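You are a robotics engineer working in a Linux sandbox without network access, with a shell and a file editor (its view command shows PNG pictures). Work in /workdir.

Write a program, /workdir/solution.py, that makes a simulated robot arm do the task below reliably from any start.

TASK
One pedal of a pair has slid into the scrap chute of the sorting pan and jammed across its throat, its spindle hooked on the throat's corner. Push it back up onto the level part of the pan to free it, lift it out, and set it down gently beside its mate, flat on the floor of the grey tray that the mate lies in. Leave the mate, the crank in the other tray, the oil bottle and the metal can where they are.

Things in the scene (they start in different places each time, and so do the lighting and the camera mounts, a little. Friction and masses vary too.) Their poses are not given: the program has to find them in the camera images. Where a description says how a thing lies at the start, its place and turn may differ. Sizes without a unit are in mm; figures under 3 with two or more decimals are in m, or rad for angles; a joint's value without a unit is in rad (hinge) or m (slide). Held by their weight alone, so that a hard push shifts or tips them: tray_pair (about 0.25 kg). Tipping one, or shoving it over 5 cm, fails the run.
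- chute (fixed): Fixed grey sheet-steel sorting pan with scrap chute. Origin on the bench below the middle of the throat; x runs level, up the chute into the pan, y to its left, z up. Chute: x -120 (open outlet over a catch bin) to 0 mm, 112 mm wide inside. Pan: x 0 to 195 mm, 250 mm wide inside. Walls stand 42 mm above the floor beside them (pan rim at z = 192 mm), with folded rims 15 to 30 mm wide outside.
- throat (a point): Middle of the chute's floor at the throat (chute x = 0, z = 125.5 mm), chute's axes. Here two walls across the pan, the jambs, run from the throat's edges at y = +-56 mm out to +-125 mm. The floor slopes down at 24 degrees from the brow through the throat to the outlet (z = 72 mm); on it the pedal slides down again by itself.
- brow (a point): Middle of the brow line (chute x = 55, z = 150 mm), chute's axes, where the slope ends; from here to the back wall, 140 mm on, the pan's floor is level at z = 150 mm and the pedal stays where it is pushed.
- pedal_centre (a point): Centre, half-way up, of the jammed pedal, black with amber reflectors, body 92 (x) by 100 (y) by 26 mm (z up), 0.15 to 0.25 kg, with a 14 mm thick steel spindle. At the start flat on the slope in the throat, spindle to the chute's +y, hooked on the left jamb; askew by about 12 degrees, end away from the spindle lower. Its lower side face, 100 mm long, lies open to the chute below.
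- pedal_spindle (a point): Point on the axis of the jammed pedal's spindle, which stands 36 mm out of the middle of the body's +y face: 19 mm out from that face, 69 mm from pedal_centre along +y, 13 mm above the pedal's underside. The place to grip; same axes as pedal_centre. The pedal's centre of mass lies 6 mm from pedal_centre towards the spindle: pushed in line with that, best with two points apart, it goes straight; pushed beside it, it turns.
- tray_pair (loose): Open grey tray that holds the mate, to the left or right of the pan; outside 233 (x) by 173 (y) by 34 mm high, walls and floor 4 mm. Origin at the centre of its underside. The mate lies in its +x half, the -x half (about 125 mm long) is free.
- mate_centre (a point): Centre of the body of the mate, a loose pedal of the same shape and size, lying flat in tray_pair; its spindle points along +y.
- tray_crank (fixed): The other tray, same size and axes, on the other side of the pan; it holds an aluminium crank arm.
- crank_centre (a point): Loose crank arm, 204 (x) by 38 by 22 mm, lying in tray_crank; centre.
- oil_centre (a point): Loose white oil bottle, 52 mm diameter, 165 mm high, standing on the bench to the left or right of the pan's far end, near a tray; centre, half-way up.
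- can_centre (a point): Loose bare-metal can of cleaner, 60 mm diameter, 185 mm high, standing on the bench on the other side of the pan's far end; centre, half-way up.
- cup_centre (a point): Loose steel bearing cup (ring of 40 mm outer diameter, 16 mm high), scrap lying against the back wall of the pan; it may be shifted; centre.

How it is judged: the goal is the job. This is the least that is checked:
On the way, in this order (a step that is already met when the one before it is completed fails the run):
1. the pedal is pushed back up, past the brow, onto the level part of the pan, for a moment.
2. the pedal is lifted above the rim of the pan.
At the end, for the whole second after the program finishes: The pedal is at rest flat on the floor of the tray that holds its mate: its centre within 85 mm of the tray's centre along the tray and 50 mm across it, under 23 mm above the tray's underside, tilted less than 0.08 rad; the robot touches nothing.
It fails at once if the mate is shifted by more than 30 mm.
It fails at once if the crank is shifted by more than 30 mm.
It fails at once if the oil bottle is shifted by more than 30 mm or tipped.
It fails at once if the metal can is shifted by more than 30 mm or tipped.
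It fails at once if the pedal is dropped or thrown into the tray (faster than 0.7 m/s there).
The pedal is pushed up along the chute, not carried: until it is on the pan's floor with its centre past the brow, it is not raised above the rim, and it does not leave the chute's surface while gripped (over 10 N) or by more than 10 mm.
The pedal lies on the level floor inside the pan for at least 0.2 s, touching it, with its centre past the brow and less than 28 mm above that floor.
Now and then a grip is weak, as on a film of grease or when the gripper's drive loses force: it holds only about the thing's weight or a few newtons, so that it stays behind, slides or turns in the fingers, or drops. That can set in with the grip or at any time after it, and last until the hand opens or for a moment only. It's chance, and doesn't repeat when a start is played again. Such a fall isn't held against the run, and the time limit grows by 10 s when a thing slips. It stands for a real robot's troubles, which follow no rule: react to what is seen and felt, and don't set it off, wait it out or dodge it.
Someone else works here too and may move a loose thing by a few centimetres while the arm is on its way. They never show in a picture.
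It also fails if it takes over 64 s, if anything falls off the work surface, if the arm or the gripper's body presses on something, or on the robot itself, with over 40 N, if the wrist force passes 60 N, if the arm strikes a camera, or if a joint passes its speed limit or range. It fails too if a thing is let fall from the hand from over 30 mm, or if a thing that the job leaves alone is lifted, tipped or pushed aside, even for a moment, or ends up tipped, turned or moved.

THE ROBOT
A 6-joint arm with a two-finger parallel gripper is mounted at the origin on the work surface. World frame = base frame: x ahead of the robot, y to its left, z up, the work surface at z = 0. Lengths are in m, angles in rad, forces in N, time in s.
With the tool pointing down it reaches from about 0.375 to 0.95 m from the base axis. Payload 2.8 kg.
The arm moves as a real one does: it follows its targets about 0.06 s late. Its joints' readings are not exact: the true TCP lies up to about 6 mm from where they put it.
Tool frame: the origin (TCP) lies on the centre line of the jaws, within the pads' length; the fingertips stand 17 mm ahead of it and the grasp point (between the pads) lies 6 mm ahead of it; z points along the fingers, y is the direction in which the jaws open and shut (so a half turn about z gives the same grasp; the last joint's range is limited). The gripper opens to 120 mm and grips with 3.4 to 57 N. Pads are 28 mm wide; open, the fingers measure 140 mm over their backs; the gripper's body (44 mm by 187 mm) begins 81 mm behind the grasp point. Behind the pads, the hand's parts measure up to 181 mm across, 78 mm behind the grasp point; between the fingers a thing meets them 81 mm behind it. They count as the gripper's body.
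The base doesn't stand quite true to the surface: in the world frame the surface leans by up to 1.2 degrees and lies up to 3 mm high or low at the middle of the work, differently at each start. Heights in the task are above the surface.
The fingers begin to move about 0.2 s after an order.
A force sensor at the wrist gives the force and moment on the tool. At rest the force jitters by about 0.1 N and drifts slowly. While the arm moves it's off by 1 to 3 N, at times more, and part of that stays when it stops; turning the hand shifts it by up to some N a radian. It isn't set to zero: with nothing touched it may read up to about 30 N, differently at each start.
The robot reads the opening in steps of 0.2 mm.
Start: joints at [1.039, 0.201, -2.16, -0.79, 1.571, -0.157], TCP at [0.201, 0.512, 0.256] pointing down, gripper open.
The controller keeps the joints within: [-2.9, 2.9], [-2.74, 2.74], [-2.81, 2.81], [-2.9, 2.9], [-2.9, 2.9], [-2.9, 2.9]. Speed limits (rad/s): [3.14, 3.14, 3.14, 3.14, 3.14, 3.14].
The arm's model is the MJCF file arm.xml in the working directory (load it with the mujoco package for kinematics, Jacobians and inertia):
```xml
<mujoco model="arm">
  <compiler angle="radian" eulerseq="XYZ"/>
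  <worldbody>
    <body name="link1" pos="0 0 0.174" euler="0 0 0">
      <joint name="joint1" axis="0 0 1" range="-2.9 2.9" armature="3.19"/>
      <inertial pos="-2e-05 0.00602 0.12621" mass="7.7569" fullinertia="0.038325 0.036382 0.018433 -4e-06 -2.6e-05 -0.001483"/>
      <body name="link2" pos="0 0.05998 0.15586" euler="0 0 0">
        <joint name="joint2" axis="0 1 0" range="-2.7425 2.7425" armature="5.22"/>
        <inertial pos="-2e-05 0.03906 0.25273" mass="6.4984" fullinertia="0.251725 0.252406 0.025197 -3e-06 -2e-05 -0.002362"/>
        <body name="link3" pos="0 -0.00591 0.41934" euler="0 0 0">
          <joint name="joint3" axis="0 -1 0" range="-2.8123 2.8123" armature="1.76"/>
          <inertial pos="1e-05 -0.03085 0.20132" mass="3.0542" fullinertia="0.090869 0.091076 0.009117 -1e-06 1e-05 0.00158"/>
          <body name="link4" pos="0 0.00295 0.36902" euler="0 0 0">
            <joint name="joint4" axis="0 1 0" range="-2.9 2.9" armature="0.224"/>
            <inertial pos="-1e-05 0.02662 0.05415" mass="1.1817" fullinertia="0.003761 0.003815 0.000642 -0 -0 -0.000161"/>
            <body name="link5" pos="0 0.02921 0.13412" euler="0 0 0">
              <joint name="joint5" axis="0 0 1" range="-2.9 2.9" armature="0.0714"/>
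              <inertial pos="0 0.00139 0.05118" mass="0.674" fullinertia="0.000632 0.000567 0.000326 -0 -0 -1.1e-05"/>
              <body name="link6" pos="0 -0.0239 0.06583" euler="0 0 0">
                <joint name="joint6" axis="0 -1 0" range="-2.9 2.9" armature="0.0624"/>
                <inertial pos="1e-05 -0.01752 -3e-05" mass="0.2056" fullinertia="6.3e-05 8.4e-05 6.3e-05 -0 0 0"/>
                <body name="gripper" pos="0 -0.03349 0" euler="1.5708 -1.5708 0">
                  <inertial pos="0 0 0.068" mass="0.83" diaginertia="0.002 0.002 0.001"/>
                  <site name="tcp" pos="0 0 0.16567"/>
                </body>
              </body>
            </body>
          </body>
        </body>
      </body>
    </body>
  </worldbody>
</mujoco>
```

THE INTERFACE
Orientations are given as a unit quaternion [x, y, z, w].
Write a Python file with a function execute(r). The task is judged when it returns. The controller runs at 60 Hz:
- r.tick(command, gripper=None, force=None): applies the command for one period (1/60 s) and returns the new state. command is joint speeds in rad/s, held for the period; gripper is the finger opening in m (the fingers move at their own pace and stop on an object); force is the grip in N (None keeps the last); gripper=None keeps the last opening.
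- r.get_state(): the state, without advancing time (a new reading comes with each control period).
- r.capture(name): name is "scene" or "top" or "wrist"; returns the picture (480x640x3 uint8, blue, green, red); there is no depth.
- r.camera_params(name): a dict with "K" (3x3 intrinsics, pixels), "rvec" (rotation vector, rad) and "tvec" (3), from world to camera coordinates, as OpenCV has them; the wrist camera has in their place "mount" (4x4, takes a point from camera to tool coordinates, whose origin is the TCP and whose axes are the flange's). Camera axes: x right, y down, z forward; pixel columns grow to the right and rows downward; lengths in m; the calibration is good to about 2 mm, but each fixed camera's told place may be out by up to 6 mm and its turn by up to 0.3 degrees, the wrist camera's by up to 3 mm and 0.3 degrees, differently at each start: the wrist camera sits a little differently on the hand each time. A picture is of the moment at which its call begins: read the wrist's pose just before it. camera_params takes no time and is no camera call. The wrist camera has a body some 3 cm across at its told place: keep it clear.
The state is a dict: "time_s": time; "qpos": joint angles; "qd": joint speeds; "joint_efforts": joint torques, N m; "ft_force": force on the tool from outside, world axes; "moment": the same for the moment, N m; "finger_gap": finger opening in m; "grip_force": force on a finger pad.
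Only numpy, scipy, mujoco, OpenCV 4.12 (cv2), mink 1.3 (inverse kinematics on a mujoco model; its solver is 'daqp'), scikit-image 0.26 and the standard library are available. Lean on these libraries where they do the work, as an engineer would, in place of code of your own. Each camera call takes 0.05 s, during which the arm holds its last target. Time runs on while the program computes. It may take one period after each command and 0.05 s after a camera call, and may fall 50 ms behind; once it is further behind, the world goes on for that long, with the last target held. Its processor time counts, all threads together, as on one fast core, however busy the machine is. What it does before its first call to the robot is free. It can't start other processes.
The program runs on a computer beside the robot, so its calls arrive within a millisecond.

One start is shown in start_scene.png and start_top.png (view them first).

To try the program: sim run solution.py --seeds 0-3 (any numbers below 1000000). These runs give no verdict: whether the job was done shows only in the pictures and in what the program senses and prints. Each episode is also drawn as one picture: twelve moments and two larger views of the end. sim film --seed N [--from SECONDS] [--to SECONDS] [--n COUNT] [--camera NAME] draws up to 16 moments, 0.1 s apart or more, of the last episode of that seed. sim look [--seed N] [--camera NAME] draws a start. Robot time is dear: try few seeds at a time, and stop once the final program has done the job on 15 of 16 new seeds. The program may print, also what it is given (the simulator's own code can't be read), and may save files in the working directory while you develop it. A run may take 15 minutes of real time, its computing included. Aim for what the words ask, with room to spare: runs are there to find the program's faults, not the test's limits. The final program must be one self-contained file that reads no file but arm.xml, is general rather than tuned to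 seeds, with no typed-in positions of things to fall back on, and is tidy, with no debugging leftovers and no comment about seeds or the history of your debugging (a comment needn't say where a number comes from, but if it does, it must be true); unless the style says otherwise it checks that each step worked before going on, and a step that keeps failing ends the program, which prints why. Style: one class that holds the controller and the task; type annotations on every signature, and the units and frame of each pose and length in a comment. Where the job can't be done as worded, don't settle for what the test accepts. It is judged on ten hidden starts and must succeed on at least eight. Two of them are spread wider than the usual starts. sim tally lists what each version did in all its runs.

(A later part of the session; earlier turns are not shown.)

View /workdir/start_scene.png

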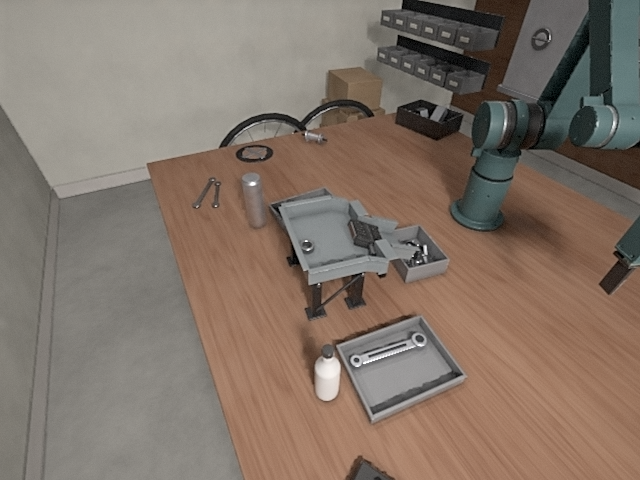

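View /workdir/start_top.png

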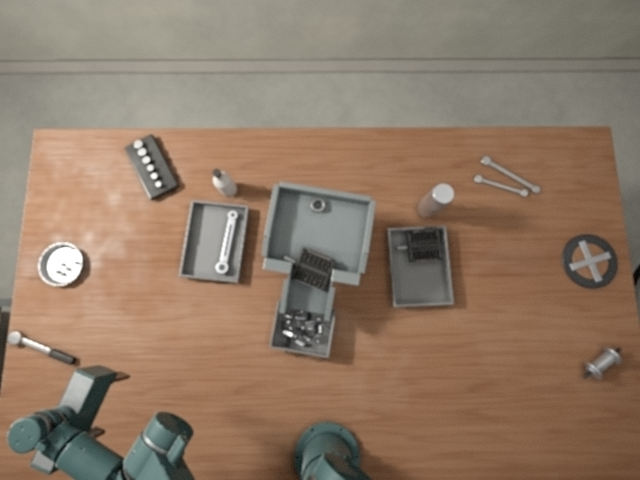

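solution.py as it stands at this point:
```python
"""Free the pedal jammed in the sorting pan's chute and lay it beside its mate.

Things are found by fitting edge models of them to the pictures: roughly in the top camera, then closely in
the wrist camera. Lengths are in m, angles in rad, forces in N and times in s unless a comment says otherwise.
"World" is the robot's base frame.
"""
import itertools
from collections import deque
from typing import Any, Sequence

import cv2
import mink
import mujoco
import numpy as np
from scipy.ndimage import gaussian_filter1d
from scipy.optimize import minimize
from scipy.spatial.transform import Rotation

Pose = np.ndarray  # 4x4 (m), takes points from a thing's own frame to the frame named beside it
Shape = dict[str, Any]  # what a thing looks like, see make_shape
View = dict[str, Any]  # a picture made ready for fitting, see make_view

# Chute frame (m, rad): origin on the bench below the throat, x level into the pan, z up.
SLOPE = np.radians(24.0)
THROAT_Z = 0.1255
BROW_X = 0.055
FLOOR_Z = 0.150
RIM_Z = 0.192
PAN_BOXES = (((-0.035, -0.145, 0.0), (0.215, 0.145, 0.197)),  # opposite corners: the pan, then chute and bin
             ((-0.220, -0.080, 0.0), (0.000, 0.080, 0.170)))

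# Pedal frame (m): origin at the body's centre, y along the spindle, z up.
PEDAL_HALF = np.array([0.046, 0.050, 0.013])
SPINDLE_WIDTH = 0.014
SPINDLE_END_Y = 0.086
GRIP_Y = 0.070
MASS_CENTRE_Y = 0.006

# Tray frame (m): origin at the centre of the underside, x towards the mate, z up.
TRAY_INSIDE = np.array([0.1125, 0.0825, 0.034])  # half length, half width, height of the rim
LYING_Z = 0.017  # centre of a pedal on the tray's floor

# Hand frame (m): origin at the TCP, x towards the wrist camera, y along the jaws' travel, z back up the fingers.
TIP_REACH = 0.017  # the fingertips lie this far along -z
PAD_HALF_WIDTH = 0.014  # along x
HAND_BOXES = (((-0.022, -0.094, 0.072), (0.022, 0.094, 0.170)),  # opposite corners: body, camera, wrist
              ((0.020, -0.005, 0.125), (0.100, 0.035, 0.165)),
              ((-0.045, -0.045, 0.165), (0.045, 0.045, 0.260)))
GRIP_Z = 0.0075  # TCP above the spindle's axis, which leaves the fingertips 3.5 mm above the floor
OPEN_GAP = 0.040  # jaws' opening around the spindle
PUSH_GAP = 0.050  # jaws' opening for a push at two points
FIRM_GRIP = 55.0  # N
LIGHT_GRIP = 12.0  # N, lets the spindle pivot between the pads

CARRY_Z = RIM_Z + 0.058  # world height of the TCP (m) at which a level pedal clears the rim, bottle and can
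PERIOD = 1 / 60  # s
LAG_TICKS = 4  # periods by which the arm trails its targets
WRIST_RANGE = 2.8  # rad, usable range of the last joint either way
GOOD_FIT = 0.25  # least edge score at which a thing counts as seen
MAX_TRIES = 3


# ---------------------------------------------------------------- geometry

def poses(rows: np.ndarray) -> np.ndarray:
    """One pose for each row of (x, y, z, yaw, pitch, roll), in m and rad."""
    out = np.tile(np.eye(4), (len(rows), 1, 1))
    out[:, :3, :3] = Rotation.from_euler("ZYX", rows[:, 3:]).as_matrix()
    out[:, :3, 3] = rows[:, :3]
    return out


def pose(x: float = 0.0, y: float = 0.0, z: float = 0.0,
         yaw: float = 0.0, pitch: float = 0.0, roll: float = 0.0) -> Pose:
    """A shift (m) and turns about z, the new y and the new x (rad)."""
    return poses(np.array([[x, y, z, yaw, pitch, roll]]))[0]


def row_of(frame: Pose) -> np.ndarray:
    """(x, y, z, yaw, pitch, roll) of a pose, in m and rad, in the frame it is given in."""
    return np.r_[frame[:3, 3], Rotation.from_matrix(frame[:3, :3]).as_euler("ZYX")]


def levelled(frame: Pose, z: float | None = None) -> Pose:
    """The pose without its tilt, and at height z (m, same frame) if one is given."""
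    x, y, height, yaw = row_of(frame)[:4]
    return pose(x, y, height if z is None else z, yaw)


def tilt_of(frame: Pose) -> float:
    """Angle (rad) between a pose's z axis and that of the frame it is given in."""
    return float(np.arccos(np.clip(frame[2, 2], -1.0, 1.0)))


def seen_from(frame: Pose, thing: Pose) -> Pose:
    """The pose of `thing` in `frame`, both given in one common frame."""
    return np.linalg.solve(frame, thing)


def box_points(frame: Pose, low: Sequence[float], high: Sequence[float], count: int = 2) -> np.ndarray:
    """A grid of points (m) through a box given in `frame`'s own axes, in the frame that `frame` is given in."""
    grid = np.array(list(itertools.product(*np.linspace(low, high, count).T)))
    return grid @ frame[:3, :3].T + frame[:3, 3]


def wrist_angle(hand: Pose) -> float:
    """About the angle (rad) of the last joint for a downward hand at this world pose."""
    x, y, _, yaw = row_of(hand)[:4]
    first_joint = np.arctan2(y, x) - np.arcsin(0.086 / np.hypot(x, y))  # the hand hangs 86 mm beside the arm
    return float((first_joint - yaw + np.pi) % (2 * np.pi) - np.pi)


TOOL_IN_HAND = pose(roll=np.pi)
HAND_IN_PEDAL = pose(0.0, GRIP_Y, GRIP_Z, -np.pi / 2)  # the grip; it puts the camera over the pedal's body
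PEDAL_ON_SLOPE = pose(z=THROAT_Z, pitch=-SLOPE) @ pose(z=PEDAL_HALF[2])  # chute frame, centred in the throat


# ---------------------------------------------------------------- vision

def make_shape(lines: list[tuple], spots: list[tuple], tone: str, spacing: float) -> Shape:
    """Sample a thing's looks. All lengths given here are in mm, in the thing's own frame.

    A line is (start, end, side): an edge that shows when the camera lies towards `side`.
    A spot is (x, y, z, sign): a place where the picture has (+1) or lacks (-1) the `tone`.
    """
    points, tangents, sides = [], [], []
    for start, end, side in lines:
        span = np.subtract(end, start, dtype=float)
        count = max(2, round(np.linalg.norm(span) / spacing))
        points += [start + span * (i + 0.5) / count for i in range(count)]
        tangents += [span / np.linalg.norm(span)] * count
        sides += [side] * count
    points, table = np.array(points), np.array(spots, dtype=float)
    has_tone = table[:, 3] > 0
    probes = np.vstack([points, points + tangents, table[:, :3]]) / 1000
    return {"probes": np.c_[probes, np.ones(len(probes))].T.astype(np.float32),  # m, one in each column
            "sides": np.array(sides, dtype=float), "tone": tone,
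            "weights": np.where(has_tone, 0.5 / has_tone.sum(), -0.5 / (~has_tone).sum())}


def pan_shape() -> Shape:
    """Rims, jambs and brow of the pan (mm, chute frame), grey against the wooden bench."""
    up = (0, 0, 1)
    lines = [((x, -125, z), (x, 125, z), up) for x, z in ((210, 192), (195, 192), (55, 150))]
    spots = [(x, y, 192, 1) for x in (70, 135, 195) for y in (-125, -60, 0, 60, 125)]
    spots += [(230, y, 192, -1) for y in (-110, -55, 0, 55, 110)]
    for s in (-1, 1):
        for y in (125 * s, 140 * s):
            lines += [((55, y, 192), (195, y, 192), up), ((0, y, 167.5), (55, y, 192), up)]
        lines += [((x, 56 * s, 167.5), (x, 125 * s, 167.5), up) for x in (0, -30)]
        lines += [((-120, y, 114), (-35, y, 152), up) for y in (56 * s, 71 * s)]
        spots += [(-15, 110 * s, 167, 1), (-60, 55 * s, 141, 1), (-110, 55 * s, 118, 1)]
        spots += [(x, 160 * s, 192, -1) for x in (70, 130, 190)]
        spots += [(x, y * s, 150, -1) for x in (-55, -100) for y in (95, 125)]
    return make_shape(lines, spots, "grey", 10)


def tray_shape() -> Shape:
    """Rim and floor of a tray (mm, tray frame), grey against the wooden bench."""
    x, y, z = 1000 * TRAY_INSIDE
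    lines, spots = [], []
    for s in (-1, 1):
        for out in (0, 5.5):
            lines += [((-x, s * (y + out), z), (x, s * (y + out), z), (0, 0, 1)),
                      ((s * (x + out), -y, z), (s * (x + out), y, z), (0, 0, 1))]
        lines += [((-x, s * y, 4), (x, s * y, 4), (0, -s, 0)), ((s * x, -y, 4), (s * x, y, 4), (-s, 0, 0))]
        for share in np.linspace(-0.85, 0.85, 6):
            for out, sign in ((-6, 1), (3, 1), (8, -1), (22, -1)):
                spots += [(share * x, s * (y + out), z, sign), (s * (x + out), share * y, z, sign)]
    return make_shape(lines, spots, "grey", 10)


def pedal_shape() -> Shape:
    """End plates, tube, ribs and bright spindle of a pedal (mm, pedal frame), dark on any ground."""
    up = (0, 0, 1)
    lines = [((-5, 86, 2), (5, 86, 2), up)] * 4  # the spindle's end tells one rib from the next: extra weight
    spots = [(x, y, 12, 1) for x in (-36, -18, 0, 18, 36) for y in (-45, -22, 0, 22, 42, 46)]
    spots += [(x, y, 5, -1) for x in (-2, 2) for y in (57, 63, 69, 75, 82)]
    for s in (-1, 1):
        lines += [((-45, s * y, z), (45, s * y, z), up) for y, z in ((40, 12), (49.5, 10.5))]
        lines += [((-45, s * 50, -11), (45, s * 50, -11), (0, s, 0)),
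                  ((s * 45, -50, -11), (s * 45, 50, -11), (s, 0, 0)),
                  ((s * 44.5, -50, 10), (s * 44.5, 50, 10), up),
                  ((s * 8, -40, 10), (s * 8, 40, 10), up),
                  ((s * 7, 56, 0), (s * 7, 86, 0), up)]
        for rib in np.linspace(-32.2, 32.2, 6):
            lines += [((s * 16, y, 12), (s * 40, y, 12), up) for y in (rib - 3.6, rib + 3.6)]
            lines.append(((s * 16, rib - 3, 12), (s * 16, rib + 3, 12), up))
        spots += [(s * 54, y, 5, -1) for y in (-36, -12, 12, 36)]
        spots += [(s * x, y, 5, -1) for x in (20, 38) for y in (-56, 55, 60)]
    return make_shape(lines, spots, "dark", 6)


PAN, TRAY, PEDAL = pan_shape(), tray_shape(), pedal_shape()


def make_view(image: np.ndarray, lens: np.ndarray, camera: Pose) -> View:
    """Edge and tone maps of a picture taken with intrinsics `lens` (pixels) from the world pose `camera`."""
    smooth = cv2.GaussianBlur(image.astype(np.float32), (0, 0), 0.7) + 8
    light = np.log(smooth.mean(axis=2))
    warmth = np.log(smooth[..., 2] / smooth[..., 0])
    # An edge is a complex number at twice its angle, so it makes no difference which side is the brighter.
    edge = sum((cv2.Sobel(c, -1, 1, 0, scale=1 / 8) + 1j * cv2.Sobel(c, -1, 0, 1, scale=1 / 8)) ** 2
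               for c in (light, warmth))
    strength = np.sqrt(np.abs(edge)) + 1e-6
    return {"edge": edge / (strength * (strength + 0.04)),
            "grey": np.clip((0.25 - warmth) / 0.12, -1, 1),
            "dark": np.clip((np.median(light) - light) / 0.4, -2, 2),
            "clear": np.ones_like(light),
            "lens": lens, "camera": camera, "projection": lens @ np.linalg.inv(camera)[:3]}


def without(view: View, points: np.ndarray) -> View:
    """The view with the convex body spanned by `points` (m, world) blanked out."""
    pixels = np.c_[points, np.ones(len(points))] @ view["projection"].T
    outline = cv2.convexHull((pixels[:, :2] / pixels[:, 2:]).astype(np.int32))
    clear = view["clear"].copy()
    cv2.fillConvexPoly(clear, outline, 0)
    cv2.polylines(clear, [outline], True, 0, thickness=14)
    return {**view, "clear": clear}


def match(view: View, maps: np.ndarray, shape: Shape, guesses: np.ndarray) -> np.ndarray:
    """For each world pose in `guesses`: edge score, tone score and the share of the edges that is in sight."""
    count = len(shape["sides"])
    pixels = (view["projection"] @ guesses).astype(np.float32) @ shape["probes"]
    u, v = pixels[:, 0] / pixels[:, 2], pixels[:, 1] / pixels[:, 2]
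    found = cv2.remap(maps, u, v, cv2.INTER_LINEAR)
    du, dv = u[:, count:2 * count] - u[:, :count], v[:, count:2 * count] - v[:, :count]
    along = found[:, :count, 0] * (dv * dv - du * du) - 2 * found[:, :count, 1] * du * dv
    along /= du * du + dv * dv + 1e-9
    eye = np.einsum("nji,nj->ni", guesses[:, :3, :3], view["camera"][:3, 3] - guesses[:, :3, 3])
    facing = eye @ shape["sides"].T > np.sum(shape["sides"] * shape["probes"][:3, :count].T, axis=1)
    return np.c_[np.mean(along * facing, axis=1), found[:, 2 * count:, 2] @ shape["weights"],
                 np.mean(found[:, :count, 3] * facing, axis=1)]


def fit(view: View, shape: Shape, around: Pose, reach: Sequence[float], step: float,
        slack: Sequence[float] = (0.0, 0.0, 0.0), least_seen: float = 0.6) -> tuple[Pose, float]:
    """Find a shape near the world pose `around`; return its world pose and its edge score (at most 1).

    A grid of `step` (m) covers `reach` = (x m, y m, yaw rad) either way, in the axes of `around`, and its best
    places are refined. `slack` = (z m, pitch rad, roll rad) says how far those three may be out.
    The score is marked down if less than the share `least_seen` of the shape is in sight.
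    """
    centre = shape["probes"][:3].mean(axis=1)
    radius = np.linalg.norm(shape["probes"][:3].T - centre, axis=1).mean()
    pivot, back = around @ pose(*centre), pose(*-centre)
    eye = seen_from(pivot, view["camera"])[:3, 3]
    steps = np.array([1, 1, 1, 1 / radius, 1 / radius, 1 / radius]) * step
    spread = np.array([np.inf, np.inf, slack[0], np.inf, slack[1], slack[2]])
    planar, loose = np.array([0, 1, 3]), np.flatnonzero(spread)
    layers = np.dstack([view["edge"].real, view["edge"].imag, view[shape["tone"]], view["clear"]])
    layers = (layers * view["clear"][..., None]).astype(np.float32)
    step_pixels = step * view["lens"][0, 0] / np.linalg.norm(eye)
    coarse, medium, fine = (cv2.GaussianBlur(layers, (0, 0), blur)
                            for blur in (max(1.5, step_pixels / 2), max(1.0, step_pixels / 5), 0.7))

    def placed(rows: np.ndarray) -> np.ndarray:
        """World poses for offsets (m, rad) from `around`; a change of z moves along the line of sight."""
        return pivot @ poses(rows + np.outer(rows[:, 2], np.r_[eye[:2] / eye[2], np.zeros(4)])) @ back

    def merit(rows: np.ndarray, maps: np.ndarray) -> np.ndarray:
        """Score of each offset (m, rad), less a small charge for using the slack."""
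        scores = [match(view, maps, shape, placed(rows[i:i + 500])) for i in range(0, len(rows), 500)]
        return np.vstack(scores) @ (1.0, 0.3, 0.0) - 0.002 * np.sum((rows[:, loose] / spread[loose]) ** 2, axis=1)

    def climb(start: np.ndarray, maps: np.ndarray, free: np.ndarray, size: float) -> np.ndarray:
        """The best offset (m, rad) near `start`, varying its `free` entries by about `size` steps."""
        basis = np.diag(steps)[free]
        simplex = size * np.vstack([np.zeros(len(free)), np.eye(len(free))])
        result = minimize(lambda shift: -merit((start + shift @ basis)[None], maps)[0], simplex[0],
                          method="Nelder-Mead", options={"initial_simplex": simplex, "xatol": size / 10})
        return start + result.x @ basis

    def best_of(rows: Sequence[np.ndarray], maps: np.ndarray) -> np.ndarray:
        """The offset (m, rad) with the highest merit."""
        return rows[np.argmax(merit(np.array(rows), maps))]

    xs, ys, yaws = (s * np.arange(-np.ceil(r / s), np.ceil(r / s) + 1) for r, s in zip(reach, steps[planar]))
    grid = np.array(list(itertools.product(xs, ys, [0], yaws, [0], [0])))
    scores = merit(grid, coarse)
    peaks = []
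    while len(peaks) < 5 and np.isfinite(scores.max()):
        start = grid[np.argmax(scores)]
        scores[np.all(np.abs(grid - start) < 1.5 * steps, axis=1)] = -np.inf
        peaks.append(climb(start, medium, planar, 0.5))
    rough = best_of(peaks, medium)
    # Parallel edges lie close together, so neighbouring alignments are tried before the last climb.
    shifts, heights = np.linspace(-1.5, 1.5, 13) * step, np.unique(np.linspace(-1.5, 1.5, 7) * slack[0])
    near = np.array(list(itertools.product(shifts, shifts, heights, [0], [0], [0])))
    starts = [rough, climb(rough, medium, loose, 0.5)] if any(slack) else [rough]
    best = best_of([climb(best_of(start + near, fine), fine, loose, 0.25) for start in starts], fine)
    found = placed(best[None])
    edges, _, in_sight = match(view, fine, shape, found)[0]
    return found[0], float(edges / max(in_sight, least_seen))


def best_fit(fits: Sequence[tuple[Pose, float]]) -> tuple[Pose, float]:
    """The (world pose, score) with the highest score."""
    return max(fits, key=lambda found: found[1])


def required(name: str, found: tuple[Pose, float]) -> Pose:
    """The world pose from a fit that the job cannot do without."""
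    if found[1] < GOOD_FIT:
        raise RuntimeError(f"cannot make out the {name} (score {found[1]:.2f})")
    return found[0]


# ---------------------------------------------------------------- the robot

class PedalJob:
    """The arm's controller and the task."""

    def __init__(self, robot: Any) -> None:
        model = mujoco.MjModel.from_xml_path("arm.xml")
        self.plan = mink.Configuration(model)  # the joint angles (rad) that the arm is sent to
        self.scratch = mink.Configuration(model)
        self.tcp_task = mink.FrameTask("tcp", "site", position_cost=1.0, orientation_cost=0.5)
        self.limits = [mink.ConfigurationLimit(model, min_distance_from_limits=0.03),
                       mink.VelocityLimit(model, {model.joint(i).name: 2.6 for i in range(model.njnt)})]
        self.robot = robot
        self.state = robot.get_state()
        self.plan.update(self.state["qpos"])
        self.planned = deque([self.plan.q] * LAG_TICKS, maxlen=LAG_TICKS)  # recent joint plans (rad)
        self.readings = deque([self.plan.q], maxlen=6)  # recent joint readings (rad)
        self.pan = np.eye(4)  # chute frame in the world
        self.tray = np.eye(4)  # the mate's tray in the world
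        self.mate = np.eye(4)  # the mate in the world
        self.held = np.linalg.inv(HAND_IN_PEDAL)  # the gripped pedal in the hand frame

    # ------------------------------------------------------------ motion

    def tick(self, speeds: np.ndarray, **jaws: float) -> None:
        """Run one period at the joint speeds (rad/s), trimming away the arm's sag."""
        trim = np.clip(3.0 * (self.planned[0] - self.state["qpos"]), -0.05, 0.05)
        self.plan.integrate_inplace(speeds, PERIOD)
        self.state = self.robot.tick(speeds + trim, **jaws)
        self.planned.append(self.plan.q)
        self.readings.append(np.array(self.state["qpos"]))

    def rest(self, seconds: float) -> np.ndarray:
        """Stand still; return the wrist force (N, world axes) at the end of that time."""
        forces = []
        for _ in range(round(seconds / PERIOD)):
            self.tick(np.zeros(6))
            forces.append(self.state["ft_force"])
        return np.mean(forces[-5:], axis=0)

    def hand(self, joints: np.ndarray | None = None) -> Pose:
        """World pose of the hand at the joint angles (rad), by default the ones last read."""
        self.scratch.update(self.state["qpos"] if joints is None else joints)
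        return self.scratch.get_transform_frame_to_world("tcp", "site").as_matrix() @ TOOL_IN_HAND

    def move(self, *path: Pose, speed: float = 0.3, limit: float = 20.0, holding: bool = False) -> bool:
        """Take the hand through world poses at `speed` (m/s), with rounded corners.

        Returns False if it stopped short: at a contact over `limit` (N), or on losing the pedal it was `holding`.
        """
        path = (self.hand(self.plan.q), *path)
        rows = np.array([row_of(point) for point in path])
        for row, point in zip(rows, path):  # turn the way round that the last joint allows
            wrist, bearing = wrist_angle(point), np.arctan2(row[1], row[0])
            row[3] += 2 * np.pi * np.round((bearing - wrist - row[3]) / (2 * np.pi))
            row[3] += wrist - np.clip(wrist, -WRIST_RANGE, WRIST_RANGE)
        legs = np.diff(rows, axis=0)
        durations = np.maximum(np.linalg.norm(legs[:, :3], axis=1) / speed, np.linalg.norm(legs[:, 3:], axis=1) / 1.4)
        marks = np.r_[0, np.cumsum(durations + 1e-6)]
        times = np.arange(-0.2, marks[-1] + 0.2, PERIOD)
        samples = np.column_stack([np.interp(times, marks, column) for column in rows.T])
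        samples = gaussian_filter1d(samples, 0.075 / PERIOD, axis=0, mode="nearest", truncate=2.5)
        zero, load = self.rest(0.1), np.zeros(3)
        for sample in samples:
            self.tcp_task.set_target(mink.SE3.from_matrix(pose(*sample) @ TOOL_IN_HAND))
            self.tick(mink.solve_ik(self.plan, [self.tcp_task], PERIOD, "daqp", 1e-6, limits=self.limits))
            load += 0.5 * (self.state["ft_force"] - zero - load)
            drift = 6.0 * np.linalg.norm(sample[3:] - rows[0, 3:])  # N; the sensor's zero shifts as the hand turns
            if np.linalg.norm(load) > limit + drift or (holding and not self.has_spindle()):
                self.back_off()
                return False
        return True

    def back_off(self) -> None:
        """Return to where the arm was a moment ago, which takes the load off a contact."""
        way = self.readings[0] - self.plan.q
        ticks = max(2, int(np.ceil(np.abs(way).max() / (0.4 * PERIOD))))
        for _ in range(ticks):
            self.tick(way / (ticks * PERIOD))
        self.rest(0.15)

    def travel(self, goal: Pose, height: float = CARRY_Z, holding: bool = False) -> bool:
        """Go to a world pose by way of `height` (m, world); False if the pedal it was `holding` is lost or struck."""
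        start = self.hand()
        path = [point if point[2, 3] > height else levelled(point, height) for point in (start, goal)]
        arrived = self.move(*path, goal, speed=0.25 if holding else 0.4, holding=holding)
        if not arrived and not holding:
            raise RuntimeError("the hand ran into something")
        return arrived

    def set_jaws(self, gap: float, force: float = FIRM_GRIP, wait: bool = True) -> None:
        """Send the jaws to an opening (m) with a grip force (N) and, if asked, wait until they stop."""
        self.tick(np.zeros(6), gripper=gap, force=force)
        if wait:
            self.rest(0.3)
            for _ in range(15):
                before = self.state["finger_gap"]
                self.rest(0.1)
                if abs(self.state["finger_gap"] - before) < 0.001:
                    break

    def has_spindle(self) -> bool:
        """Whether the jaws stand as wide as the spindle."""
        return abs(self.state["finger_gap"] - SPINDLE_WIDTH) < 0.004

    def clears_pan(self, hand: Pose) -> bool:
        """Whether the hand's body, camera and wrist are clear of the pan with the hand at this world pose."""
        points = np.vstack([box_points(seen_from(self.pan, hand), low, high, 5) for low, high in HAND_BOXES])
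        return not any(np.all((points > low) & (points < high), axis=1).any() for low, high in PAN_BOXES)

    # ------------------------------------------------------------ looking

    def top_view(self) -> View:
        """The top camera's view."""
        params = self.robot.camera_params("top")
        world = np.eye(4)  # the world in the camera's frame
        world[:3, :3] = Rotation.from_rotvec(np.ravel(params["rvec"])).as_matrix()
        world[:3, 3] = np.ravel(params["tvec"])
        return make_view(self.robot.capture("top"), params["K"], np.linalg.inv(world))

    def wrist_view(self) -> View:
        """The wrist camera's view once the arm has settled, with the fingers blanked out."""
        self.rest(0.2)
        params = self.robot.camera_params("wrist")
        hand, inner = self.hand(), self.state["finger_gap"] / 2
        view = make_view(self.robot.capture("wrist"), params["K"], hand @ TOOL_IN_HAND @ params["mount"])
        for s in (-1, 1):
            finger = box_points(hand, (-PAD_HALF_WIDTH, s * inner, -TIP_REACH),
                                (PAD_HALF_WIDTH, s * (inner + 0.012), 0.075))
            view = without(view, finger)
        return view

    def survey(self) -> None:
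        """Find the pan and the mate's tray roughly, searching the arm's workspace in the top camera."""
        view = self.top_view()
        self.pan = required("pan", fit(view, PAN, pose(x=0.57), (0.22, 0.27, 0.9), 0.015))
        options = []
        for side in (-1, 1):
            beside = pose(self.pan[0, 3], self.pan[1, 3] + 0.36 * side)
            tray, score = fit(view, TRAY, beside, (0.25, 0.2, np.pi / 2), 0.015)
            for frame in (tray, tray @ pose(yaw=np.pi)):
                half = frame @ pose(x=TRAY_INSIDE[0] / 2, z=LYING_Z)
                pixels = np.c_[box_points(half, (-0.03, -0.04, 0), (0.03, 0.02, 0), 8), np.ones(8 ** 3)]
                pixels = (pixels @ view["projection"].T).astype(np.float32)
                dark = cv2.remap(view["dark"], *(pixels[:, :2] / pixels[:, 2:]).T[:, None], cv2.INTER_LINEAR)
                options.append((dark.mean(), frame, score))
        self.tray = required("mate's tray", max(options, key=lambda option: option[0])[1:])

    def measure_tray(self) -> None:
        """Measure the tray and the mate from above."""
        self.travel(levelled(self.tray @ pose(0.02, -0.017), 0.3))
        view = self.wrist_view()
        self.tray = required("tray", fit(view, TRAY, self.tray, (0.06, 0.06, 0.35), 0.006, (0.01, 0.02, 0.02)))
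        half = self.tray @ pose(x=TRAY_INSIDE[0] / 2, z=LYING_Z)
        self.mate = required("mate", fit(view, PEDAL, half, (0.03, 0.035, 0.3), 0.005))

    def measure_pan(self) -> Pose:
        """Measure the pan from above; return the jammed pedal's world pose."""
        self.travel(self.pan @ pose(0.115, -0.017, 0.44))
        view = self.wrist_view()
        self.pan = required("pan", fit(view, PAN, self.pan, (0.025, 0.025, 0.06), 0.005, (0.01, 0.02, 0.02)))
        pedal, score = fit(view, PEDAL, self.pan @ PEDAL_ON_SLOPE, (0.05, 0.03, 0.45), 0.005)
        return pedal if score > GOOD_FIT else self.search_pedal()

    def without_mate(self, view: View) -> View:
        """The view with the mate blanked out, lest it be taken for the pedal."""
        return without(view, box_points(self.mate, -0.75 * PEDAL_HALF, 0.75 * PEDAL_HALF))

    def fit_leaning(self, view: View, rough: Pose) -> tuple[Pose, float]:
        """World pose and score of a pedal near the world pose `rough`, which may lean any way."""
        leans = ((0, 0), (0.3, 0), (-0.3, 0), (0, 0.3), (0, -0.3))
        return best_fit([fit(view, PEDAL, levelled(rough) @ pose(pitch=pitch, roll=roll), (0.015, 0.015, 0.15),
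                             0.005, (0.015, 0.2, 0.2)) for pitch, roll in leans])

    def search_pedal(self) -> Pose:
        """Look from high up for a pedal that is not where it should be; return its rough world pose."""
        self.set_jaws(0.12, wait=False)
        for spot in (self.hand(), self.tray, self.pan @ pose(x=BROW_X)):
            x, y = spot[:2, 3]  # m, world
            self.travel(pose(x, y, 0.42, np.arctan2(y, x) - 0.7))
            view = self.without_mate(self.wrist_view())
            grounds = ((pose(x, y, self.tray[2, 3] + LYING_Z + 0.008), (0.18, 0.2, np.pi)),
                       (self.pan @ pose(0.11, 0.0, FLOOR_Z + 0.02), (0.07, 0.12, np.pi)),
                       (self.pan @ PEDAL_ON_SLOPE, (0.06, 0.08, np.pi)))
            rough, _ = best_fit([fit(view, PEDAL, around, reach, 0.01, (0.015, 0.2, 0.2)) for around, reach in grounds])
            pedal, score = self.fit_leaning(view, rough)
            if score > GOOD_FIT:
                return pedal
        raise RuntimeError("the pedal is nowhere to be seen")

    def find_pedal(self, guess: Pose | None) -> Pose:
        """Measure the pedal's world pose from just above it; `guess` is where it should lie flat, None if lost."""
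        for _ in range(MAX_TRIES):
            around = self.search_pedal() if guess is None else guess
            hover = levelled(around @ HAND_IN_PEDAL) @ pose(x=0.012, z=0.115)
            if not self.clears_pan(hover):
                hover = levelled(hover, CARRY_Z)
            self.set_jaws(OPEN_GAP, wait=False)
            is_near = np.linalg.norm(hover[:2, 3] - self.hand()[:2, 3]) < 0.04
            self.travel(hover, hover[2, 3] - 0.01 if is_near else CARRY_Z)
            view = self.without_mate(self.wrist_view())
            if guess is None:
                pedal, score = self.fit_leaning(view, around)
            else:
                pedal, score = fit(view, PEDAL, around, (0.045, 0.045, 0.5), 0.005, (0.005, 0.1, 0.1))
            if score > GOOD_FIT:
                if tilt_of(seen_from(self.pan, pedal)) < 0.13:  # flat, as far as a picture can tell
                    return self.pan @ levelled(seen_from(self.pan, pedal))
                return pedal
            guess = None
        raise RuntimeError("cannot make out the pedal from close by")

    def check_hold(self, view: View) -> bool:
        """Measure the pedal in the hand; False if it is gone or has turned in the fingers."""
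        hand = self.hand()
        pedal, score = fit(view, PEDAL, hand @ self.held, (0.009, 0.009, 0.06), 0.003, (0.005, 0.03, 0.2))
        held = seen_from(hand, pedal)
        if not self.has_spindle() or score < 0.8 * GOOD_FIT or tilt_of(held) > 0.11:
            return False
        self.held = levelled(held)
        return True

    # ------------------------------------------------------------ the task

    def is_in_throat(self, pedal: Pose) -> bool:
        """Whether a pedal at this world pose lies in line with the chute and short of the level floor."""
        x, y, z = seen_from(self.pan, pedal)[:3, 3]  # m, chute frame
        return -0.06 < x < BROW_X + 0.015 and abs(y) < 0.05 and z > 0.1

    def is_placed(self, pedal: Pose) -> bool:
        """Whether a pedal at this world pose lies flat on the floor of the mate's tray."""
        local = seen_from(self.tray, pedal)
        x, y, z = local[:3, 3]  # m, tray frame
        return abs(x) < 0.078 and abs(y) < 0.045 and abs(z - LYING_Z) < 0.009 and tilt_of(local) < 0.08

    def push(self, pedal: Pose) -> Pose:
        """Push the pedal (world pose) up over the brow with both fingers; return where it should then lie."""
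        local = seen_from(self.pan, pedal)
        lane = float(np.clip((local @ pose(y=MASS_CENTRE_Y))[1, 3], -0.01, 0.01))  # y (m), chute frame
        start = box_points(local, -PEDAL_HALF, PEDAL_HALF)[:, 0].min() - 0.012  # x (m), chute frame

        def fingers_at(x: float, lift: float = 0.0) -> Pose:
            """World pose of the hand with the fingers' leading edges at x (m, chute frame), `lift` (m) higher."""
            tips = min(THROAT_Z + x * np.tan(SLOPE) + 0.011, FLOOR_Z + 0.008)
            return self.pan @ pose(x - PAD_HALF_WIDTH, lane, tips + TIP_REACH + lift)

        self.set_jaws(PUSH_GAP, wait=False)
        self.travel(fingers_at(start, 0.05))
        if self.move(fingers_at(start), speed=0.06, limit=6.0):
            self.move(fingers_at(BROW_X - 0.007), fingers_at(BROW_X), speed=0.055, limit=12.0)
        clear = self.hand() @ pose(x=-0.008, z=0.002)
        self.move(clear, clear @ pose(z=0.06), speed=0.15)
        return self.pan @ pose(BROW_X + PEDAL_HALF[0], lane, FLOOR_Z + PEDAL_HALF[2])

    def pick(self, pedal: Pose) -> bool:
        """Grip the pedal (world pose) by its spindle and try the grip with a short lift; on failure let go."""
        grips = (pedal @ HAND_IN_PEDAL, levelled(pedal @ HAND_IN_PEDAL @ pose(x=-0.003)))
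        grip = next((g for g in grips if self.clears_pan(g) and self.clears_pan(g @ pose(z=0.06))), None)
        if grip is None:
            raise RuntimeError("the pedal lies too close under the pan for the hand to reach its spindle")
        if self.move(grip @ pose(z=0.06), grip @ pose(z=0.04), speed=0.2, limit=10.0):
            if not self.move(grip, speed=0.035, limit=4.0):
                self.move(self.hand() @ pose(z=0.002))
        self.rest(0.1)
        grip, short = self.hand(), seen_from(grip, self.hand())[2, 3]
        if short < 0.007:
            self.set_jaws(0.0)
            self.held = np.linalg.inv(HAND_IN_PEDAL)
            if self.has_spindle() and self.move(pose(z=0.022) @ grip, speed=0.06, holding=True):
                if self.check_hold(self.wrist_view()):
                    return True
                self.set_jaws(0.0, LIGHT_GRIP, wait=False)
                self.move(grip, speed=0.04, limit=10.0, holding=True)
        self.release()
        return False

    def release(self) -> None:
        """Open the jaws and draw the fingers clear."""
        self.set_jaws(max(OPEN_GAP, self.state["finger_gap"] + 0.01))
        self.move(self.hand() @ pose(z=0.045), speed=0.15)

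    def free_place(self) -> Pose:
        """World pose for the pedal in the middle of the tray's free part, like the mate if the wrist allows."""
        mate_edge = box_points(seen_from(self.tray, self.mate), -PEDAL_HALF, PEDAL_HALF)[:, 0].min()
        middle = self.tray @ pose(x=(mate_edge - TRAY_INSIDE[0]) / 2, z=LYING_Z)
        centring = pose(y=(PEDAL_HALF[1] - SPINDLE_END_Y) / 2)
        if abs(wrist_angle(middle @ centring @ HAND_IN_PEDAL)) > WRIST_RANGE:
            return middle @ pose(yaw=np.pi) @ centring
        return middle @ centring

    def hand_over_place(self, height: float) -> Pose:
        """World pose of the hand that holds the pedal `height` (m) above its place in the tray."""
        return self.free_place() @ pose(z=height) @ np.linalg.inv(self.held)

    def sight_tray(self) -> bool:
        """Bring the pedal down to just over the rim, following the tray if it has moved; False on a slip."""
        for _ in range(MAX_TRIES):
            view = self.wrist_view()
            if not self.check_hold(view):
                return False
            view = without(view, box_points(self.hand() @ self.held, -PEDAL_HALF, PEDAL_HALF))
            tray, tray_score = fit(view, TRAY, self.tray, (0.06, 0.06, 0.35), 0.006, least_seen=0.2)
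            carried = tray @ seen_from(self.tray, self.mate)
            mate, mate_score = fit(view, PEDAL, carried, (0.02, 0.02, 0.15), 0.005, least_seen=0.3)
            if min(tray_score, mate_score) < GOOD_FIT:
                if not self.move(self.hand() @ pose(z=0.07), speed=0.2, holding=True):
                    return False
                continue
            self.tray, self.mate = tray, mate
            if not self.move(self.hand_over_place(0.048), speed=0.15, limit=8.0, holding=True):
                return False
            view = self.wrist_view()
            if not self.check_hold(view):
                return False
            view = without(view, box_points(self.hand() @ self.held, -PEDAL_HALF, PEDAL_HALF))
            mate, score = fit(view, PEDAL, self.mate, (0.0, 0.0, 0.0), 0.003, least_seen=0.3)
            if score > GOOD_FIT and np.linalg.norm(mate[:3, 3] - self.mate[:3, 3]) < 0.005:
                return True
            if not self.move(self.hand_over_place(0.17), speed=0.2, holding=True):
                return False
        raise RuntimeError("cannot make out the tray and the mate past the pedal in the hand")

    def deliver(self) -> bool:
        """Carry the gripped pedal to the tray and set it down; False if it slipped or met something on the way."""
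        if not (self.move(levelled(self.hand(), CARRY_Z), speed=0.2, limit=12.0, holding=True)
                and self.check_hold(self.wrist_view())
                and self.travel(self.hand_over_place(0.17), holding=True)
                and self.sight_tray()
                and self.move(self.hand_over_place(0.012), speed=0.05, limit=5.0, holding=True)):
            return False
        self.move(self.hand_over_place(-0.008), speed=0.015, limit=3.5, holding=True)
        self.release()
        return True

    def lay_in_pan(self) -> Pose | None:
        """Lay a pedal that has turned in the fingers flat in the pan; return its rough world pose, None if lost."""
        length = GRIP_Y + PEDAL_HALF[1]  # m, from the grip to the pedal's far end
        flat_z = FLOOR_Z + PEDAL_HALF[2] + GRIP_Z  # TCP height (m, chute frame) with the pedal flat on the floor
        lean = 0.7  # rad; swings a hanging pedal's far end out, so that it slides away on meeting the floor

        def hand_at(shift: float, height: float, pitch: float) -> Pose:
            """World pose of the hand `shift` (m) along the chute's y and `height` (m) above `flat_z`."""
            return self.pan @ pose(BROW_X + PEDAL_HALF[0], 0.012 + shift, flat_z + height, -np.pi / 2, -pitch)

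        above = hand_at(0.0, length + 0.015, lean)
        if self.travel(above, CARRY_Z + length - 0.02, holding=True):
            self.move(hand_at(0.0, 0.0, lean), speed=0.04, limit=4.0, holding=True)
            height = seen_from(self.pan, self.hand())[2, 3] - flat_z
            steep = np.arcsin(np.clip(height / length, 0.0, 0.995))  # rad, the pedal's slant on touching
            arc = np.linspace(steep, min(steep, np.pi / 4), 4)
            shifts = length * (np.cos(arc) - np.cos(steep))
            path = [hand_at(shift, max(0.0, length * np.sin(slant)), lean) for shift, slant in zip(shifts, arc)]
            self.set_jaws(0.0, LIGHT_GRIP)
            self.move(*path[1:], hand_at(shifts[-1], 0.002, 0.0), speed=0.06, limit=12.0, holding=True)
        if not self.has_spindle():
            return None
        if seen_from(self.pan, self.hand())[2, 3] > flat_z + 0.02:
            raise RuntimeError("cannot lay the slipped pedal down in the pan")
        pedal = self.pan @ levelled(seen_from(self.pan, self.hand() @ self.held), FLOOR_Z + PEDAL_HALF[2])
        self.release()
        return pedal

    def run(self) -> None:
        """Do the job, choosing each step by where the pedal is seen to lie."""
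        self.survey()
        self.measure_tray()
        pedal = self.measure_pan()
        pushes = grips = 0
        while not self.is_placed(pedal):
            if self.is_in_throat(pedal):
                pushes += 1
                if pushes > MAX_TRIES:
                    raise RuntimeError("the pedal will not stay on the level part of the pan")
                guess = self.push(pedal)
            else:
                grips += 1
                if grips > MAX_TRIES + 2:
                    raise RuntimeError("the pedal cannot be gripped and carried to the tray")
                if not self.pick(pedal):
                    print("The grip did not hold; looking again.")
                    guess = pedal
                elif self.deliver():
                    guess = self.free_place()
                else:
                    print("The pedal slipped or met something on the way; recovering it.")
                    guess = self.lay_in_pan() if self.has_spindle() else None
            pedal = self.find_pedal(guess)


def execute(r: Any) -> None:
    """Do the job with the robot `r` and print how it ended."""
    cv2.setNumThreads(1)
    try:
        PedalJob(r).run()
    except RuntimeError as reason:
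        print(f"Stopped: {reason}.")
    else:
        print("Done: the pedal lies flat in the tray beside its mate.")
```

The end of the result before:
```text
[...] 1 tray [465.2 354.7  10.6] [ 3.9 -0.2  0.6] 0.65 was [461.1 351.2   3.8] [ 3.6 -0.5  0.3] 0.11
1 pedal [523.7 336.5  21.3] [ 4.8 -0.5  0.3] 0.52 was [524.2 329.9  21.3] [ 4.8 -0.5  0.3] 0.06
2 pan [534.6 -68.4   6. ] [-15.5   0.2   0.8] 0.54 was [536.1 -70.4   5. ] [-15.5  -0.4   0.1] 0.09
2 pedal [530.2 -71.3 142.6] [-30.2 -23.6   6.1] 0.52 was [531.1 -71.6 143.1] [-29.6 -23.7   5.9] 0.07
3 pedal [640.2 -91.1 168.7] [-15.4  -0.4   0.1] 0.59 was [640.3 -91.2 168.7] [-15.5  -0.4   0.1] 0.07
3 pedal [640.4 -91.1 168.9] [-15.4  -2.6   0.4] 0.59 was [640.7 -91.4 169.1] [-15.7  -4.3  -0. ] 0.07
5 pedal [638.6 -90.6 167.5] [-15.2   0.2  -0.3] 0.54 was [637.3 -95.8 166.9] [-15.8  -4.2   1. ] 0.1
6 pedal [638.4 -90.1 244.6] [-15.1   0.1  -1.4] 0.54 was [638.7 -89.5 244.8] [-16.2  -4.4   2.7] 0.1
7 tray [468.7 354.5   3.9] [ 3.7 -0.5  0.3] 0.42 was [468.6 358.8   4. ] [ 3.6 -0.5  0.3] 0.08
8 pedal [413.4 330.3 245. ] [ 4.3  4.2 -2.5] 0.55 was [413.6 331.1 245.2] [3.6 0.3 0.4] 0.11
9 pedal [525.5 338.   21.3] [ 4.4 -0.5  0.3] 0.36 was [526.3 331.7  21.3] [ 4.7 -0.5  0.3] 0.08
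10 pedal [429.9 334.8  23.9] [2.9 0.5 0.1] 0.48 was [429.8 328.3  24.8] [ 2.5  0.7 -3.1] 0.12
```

```bash
cd /workdir; sed -i 's/pedal)) < 0.13:/pedal)) < 0.15:/' solution.py; cat solution.py dev/rec.py > dev/run.py; sim run dev/run.py --seeds 2-5
```

```text
seed 2: ran (32.97 s, 2.24 s of it while the program computed)
  peaks (forces smoothed over 0.04 s; joint_speed as a share of its limit): {'wrist_N': 4.73, 'joint_speed': 0.5}
  printed:
    tag 80066 None
      0.0 v0 pan   [531.9  58.8   0. ] [-13.   0.   0.] d [-38.1  58.8   0. ] 0.63
      0.0 v0 tray  [ 462.9 -457.5    0. ] [-1.7  0.   0. ] d [ -69.  -156.2    0. ] 0.67
      0.0 v0 tray  [557.1 330.3   0. ] [-8.  0.  0.] d [ 25.1 -88.4   0. ] 0.64
      4.2 v1 tray  [ 455.4 -462.2   -4.8] [-1.5 -0.3 -0.2] d [-7.3 -4.9 -4.8] 0.64
      4.2 v1 pedal [ 514.7 -488.4   12.6] [-0.2 -0.3 -0.2] d [  3.8 -24.6  -0. ] 0.46
      6.6 v2 pan   [527.3  53.8   1.5] [-13.3  -0.5   0.4] d [-3.5 -5.8  1.5] 0.58
      6.6 v2 pedal [521.8  52.3 139.5] [-28.2 -23.7   6.4] d [ 1.6 -1.9 -0. ] 0.5
      in tray [ 53.2 515.6 145.6] [-26.7 -23.3   6.5] in pan [ -3.8  -1.9 138. ] mate [ 60.1 -24.6  17. ]
      15.4 v3 pedal [626.5  38.5 166.3] [-13.7  -1.7  -0.2] d [0.4 5.  1. ] 0.58
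      in tray [158.4 504.6 171.9] [-12.2  -0.1   0.5] in pan [101.4   9.  164. ] mate [ 60.1 -24.6  17. ]
      19.9 v4 pedal [625.   32.3 186.8] [-14.4  -0.9   1.9] d [-0.5 -6.3 -2.8] 0.41
      21.0 v5 pedal [624.4  31.6 240.2] [-14.3  -0.2   1.8] d [-0.1 -0.  -0.3] 0.42
      24.3 v6 pedal [ 403.3 -472.3  178.2] [-1.1 -0.3  4. ] d [-0.3  6.6 -0.7] 0.59
      24.3 v6 tray  [ 455.8 -459.9   -4.8] [-1.6 -0.3 -0.2] d [0.4 2.3 0. ] 0.65
      24.3 v6 pedal [ 514.  -479.3   12.6] [-0.3 -0.3 -0.2] d [-1.2  6.8  0. ] 0.57
      26.2 v7 pedal [ 404.  -478.9   60.5] [-1.6  0.1  3.3] d [-0.1 -0.1  0.3] 0.58
      26.2 v7 pedal [ 514.1 -479.3   12.6] [-0.7 -0.3 -0.2] d [0.1 0.  0. ] 0.53
      29.0 stop at [ 407.2 -407.8   19.7] gap 13.1
      31.4 v8 pedal [ 405.4 -485.1   15.6] [-1.9 -5.3  0.2] d [ 0.8 -8.7  3.5] 0.48
      in tray [-49.6 -26.7  20.5] [-0.3 -0.2  0.4] in pan [   5.5 -552.5   17.5] mate [ 58.7 -17.9  17. ]
    Done: the pedal lies flat in the tray beside its mate.
seed 3: ran (31.03 s, 2.33 s of it while the program computed)
  peaks (forces smoothed over 0.04 s; joint_speed as a share of its limit): {'wrist_N': 4.42, 'joint_speed': 0.54}
  printed:
    tag 04840 None
      0.0 v0 pan   [524.7  14.9   0. ] [2.6 0.  0. ] d [-45.3  14.9   0. ] 0.62
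      0.0 v0 tray  [ 521.  -321.6    0. ] [13.7  0.   0. ] d [-3.7 23.4  0. ] 0.59
      0.0 v0 tray  [423.8 444.9   0. ] [4.2 0.  0. ] d [-100.9   69.9    0. ] 0.64
      2.5 v1 tray  [431.2 455.1   1.4] [ 4.  -1.3  0.6] d [8.1 9.7 1.4] 0.67
      2.5 v1 pedal [489.6 443.2  19.6] [ 2.6 -1.3  0.7] d [  1.6 -15.7   0. ] 0.48
      4.7 v2 pan   [530.2  15.2   0.2] [ 2.5 -1.1  0.3] d [5.4 0.  0.2] 0.58
      4.7 v2 pedal [524.1  12.2 138.3] [-12.2 -24.4   6.4] d [ 2. -2. -0.] 0.49
      in tray [  65.2 -446.7  140.4] [-15.7 -23.3   5.4] in pan [ -3.5  -2.  138.2] mate [ 57.9 -15.7  17. ]
      13.6 v3 pedal [628.3  23.1 161.3] [ 2.3 -1.8  3.6] d [ 0.6  0.5 -4. ] 0.58
      in tray [ 170.4 -442.9  160.9] [-1.7  0.2 -0.4] in pan [101.6   4.4 159. ] mate [ 57.9 -15.7  17. ]
      18.1 v4 pedal [628.6  23.3 185.4] [ 2.2 -1.5 -0.7] d [-0.2  0.4  0.9] 0.55
      19.2 v5 pedal [628.1  16.5 244.2] [ 2.7 -0.1 -1.6] d [-0.1 -5.7 -0.1] 0.43
      22.2 v6 pedal [376.  438.5 185. ] [ 3.8 -1.1  3.4] d [0.  6.4 0.7] 0.53
      22.2 v6 tray  [430.2 453.5   1.4] [ 3.8 -1.3  0.6] d [-1.1 -1.6  0. ] 0.64
      22.2 v6 pedal [487.9 441.9  19.5] [ 3.  -1.3  0.7] d [-0.7  0.5  0. ] 0.49
      24.1 v7 pedal [379.  424.5  62.3] [ 4.  -0.5 -0.4] d [-0.  -6.5 -1.1] 0.4
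      24.1 v7 pedal [487.5 442.2  19.5] [ 3.  -1.3  0.7] d [-0.4  0.3 -0. ] 0.49
      27.0 stop at [376.9 506.9  20.2] gap 13.1
      29.5 v8 pedal [381.3 439.4  11.3] [ 3. -1.  3.] d [ 1.5  7.3 -5.8] 0.58
      in tray [-49.6 -10.7  11.2] [-0.8  0.2 -0.4] in pan [-129.8  430.5   11.6] mate [ 57.2 -15.2  17. ]
    Done: the pedal lies flat in the tray beside its mate.
seed 4: ran (31.87 s, 2.32 s of it while the program computed)
  peaks (forces smoothed over 0.04 s; joint_speed as a share of its limit): {'wrist_N': 12.07, 'joint_speed': 0.48}
  printed:
    tag 62748 None
      0.0 v0 pan   [520.7 -29.9   0. ] [-13.7   0.    0. ] d [-49.3 -29.9   0. ] 0.59
      0.0 v0 tray  [ 481.  -303.8    0. ] [-10.2   0.    0. ] d [-39.7  86.1   0. ] 0.59
      0.0 v0 tray  [449.9 477.6   0. ] [7.7 0.  0. ] d [-70.8 147.5   0. ] 0.66
      2.4 v1 tray  [458.6 481.8   4.8] [8.3 0.2 0.2] d [9.2 3.1 4.8] 0.64
      2.4 v1 pedal [521.4 475.1  21.6] [6.3 0.2 0.2] d [  4.8 -15.7   0. ] 0.47
      4.9 v2 pan   [526.  -35.3   4.7] [-13.4   0.4  -0.3] d [ 6.4 -4.   4.7] 0.57
      4.9 v2 pedal [522.7 -35.9 142.6] [-27.4 -23.    5.3] d [ 1.2 -1.9  0. ] 0.47
      in tray [ -11.9 -521.   139.8] [-35.7 -23.3   5.2] in pan [ -4.2  -1.9 137.9] mate [ 61.1 -15.7  17. ]
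      13.7 v3 pedal [627.4 -53.6 163.4] [-13.6   3.8   1.4] d [ 0.6  1.1 -3.5] 0.57
      in tray [  89.1 -553.6  161. ] [-21.9   0.2  -0.4] in pan [101.6   5.  159.5] mate [ 61.1 -15.7  17. ]
      16.4 stop at [645.1  13.7 172.9] gap 40.0
      18.8 v4 pedal [626.8 -59.5 180.9] [-13.3   0.7  -0.3] d [ 0.  -5.8 -7.7] 0.45
      19.9 v5 pedal [628.  -53.7 235.6] [-13.3   1.3  -1.3] d [-0.   5.8 -0.4] 0.56
      23.2 v6 pedal [411.4 457.9 190. ] [ 8.1 -0.   2.9] d [0.1 0.7 0.8] 0.55
      23.2 v6 tray  [457.2 479.9   4.8] [8.1 0.2 0.2] d [-1.7 -1.7  0. ] 0.57
      23.2 v6 pedal [519.8 473.5  21.6] [6.5 0.2 0.2] d [-0.1  0.6  0. ] 0.5
      25.1 v7 pedal [412.  447.7  67.9] [ 8.9 -0.1 -1.1] d [ 0.1 -6.9  0.2] 0.4
      25.1 v7 pedal [519.3 473.7  21.6] [6.3 0.2 0.2] d [-0.5  0.2  0. ] 0.5
      27.9 stop at [401.2 531.   33.6] gap 13.1
      30.3 v8 pedal [410.4 463.6  16.7] [7.2 1.3 2.6] d [ 0.8  8.4 -5.3] 0.58
      in tray [-48.7  -9.6  11.7] [-0.9  0.3 -0.3] in pan [-228.1  458.5   12.3] mate [ 61.  -15.1  17. ]
    Done: the pedal lies flat in the tray beside its mate.
seed 5: ran (31.92 s, 2.24 s of it while the program computed)
  peaks (forces smoothed over 0.04 s; joint_speed as a share of its limit): {'wrist_N': 5.54, 'joint_speed': 0.5}
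  printed:
    tag 53092 None
      0.0 v0 pan   [512.5 101.    0. ] [-7.4  0.   0. ] d [-57.5 101.    0. ] 0.63
      0.0 v0 tray  [ 486.8 -301.4    0. ] [6.6 0.  0. ] d [-25.8 -42.4   0. ] 0.64
      0.0 v0 tray  [476.7 475.6   0. ] [9.9 0.  0. ] d [-35.8  14.6   0. ] 0.7
      3.8 v1 tray  [ 494.7 -308.    -3.4] [ 6.5 -0.6 -0.1] d [ 7.1 -7.5 -3.4] 0.62
      3.8 v1 pedal [ 557.1 -327.2   14.3] [ 3.9 -0.6 -0. ] d [  3.8 -26.1   0. ] 0.38
      5.9 v2 pan   [519.5  97.2   1.4] [-7.1 -0.3  0.5] d [ 7.4 -2.8  1.4] 0.59
      5.9 v2 pedal [514.2  94.9 139.2] [-21.2 -23.5   6.2] d [ 1.1 -1.8  0. ] 0.5
      in tray [ 66.5 398.  142.3] [-27.6 -23.    5.9] in pan [ -4.3  -1.8 137.8] mate [ 60.1 -26.1  17. ]
      14.8 v3 pedal [619.2  88.2 164.6] [-7.3 -2.9  0.8] d [-0.2  0.6 -0.4] 0.55
      in tray [170.3 379.4 166.6] [-13.7   0.3   0.4] in pan [100.8   4.6 162.6] mate [ 60.1 -26.1  17. ]
      19.2 v4 pedal [619.   88.3 185.4] [-7.2 -1.3  4.7] d [-0.8  0.2 -2.6] 0.52
      20.3 v5 pedal [618.4  88.4 241.7] [-7.3 -0.3  3.7] d [-0.   0.   0.8] 0.54
      23.2 v6 pedal [ 444.3 -332.6  181.8] [ 6.2 -1.6  3.6] d [ 0.2 -0.3  0.6] 0.6
      23.2 v6 tray  [ 490.3 -310.7   -3.4] [ 6.2 -0.6 -0.1] d [-4.7 -2.2  0. ] 0.56
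      23.2 v6 pedal [ 552.1 -324.6   14.2] [ 3.8 -0.6 -0. ] d [-0.2  5.6  0. ] 0.49
      25.1 v7 pedal [ 440.5 -335.4   59.9] [ 6.6 -0.1  3.5] d [-0.2  0.2 -0.5] 0.58
      25.1 v7 pedal [ 551.5 -323.7   14.2] [ 3.2 -0.6 -0. ] d [-0.6  0.9  0. ] 0.52
      27.9 stop at [ 435.2 -265.5   18.6] gap 13.1
      30.4 v8 pedal [ 442.1 -335.7   10.9] [ 5.8 -3.   2.7] d [-0.2 -1.7 -2.2] 0.52
      in tray [-50.5 -19.7  14.8] [-0.4  0.2  0.4] in pan [ -23.4 -439.1   13.1] mate [ 60.1 -20.5  17. ]
    Done: the pedal lies flat in the tray beside its mate.
seed 2 drawn, picture: /workdir/pics/film_10_2.png
seed 3 drawn, picture: /workdir/pics/film_10_3.png
seed 4 drawn, picture: /workdir/pics/film_10_4.png
seed 5 drawn, picture: /workdir/pics/film_10_5.png
4 run
```

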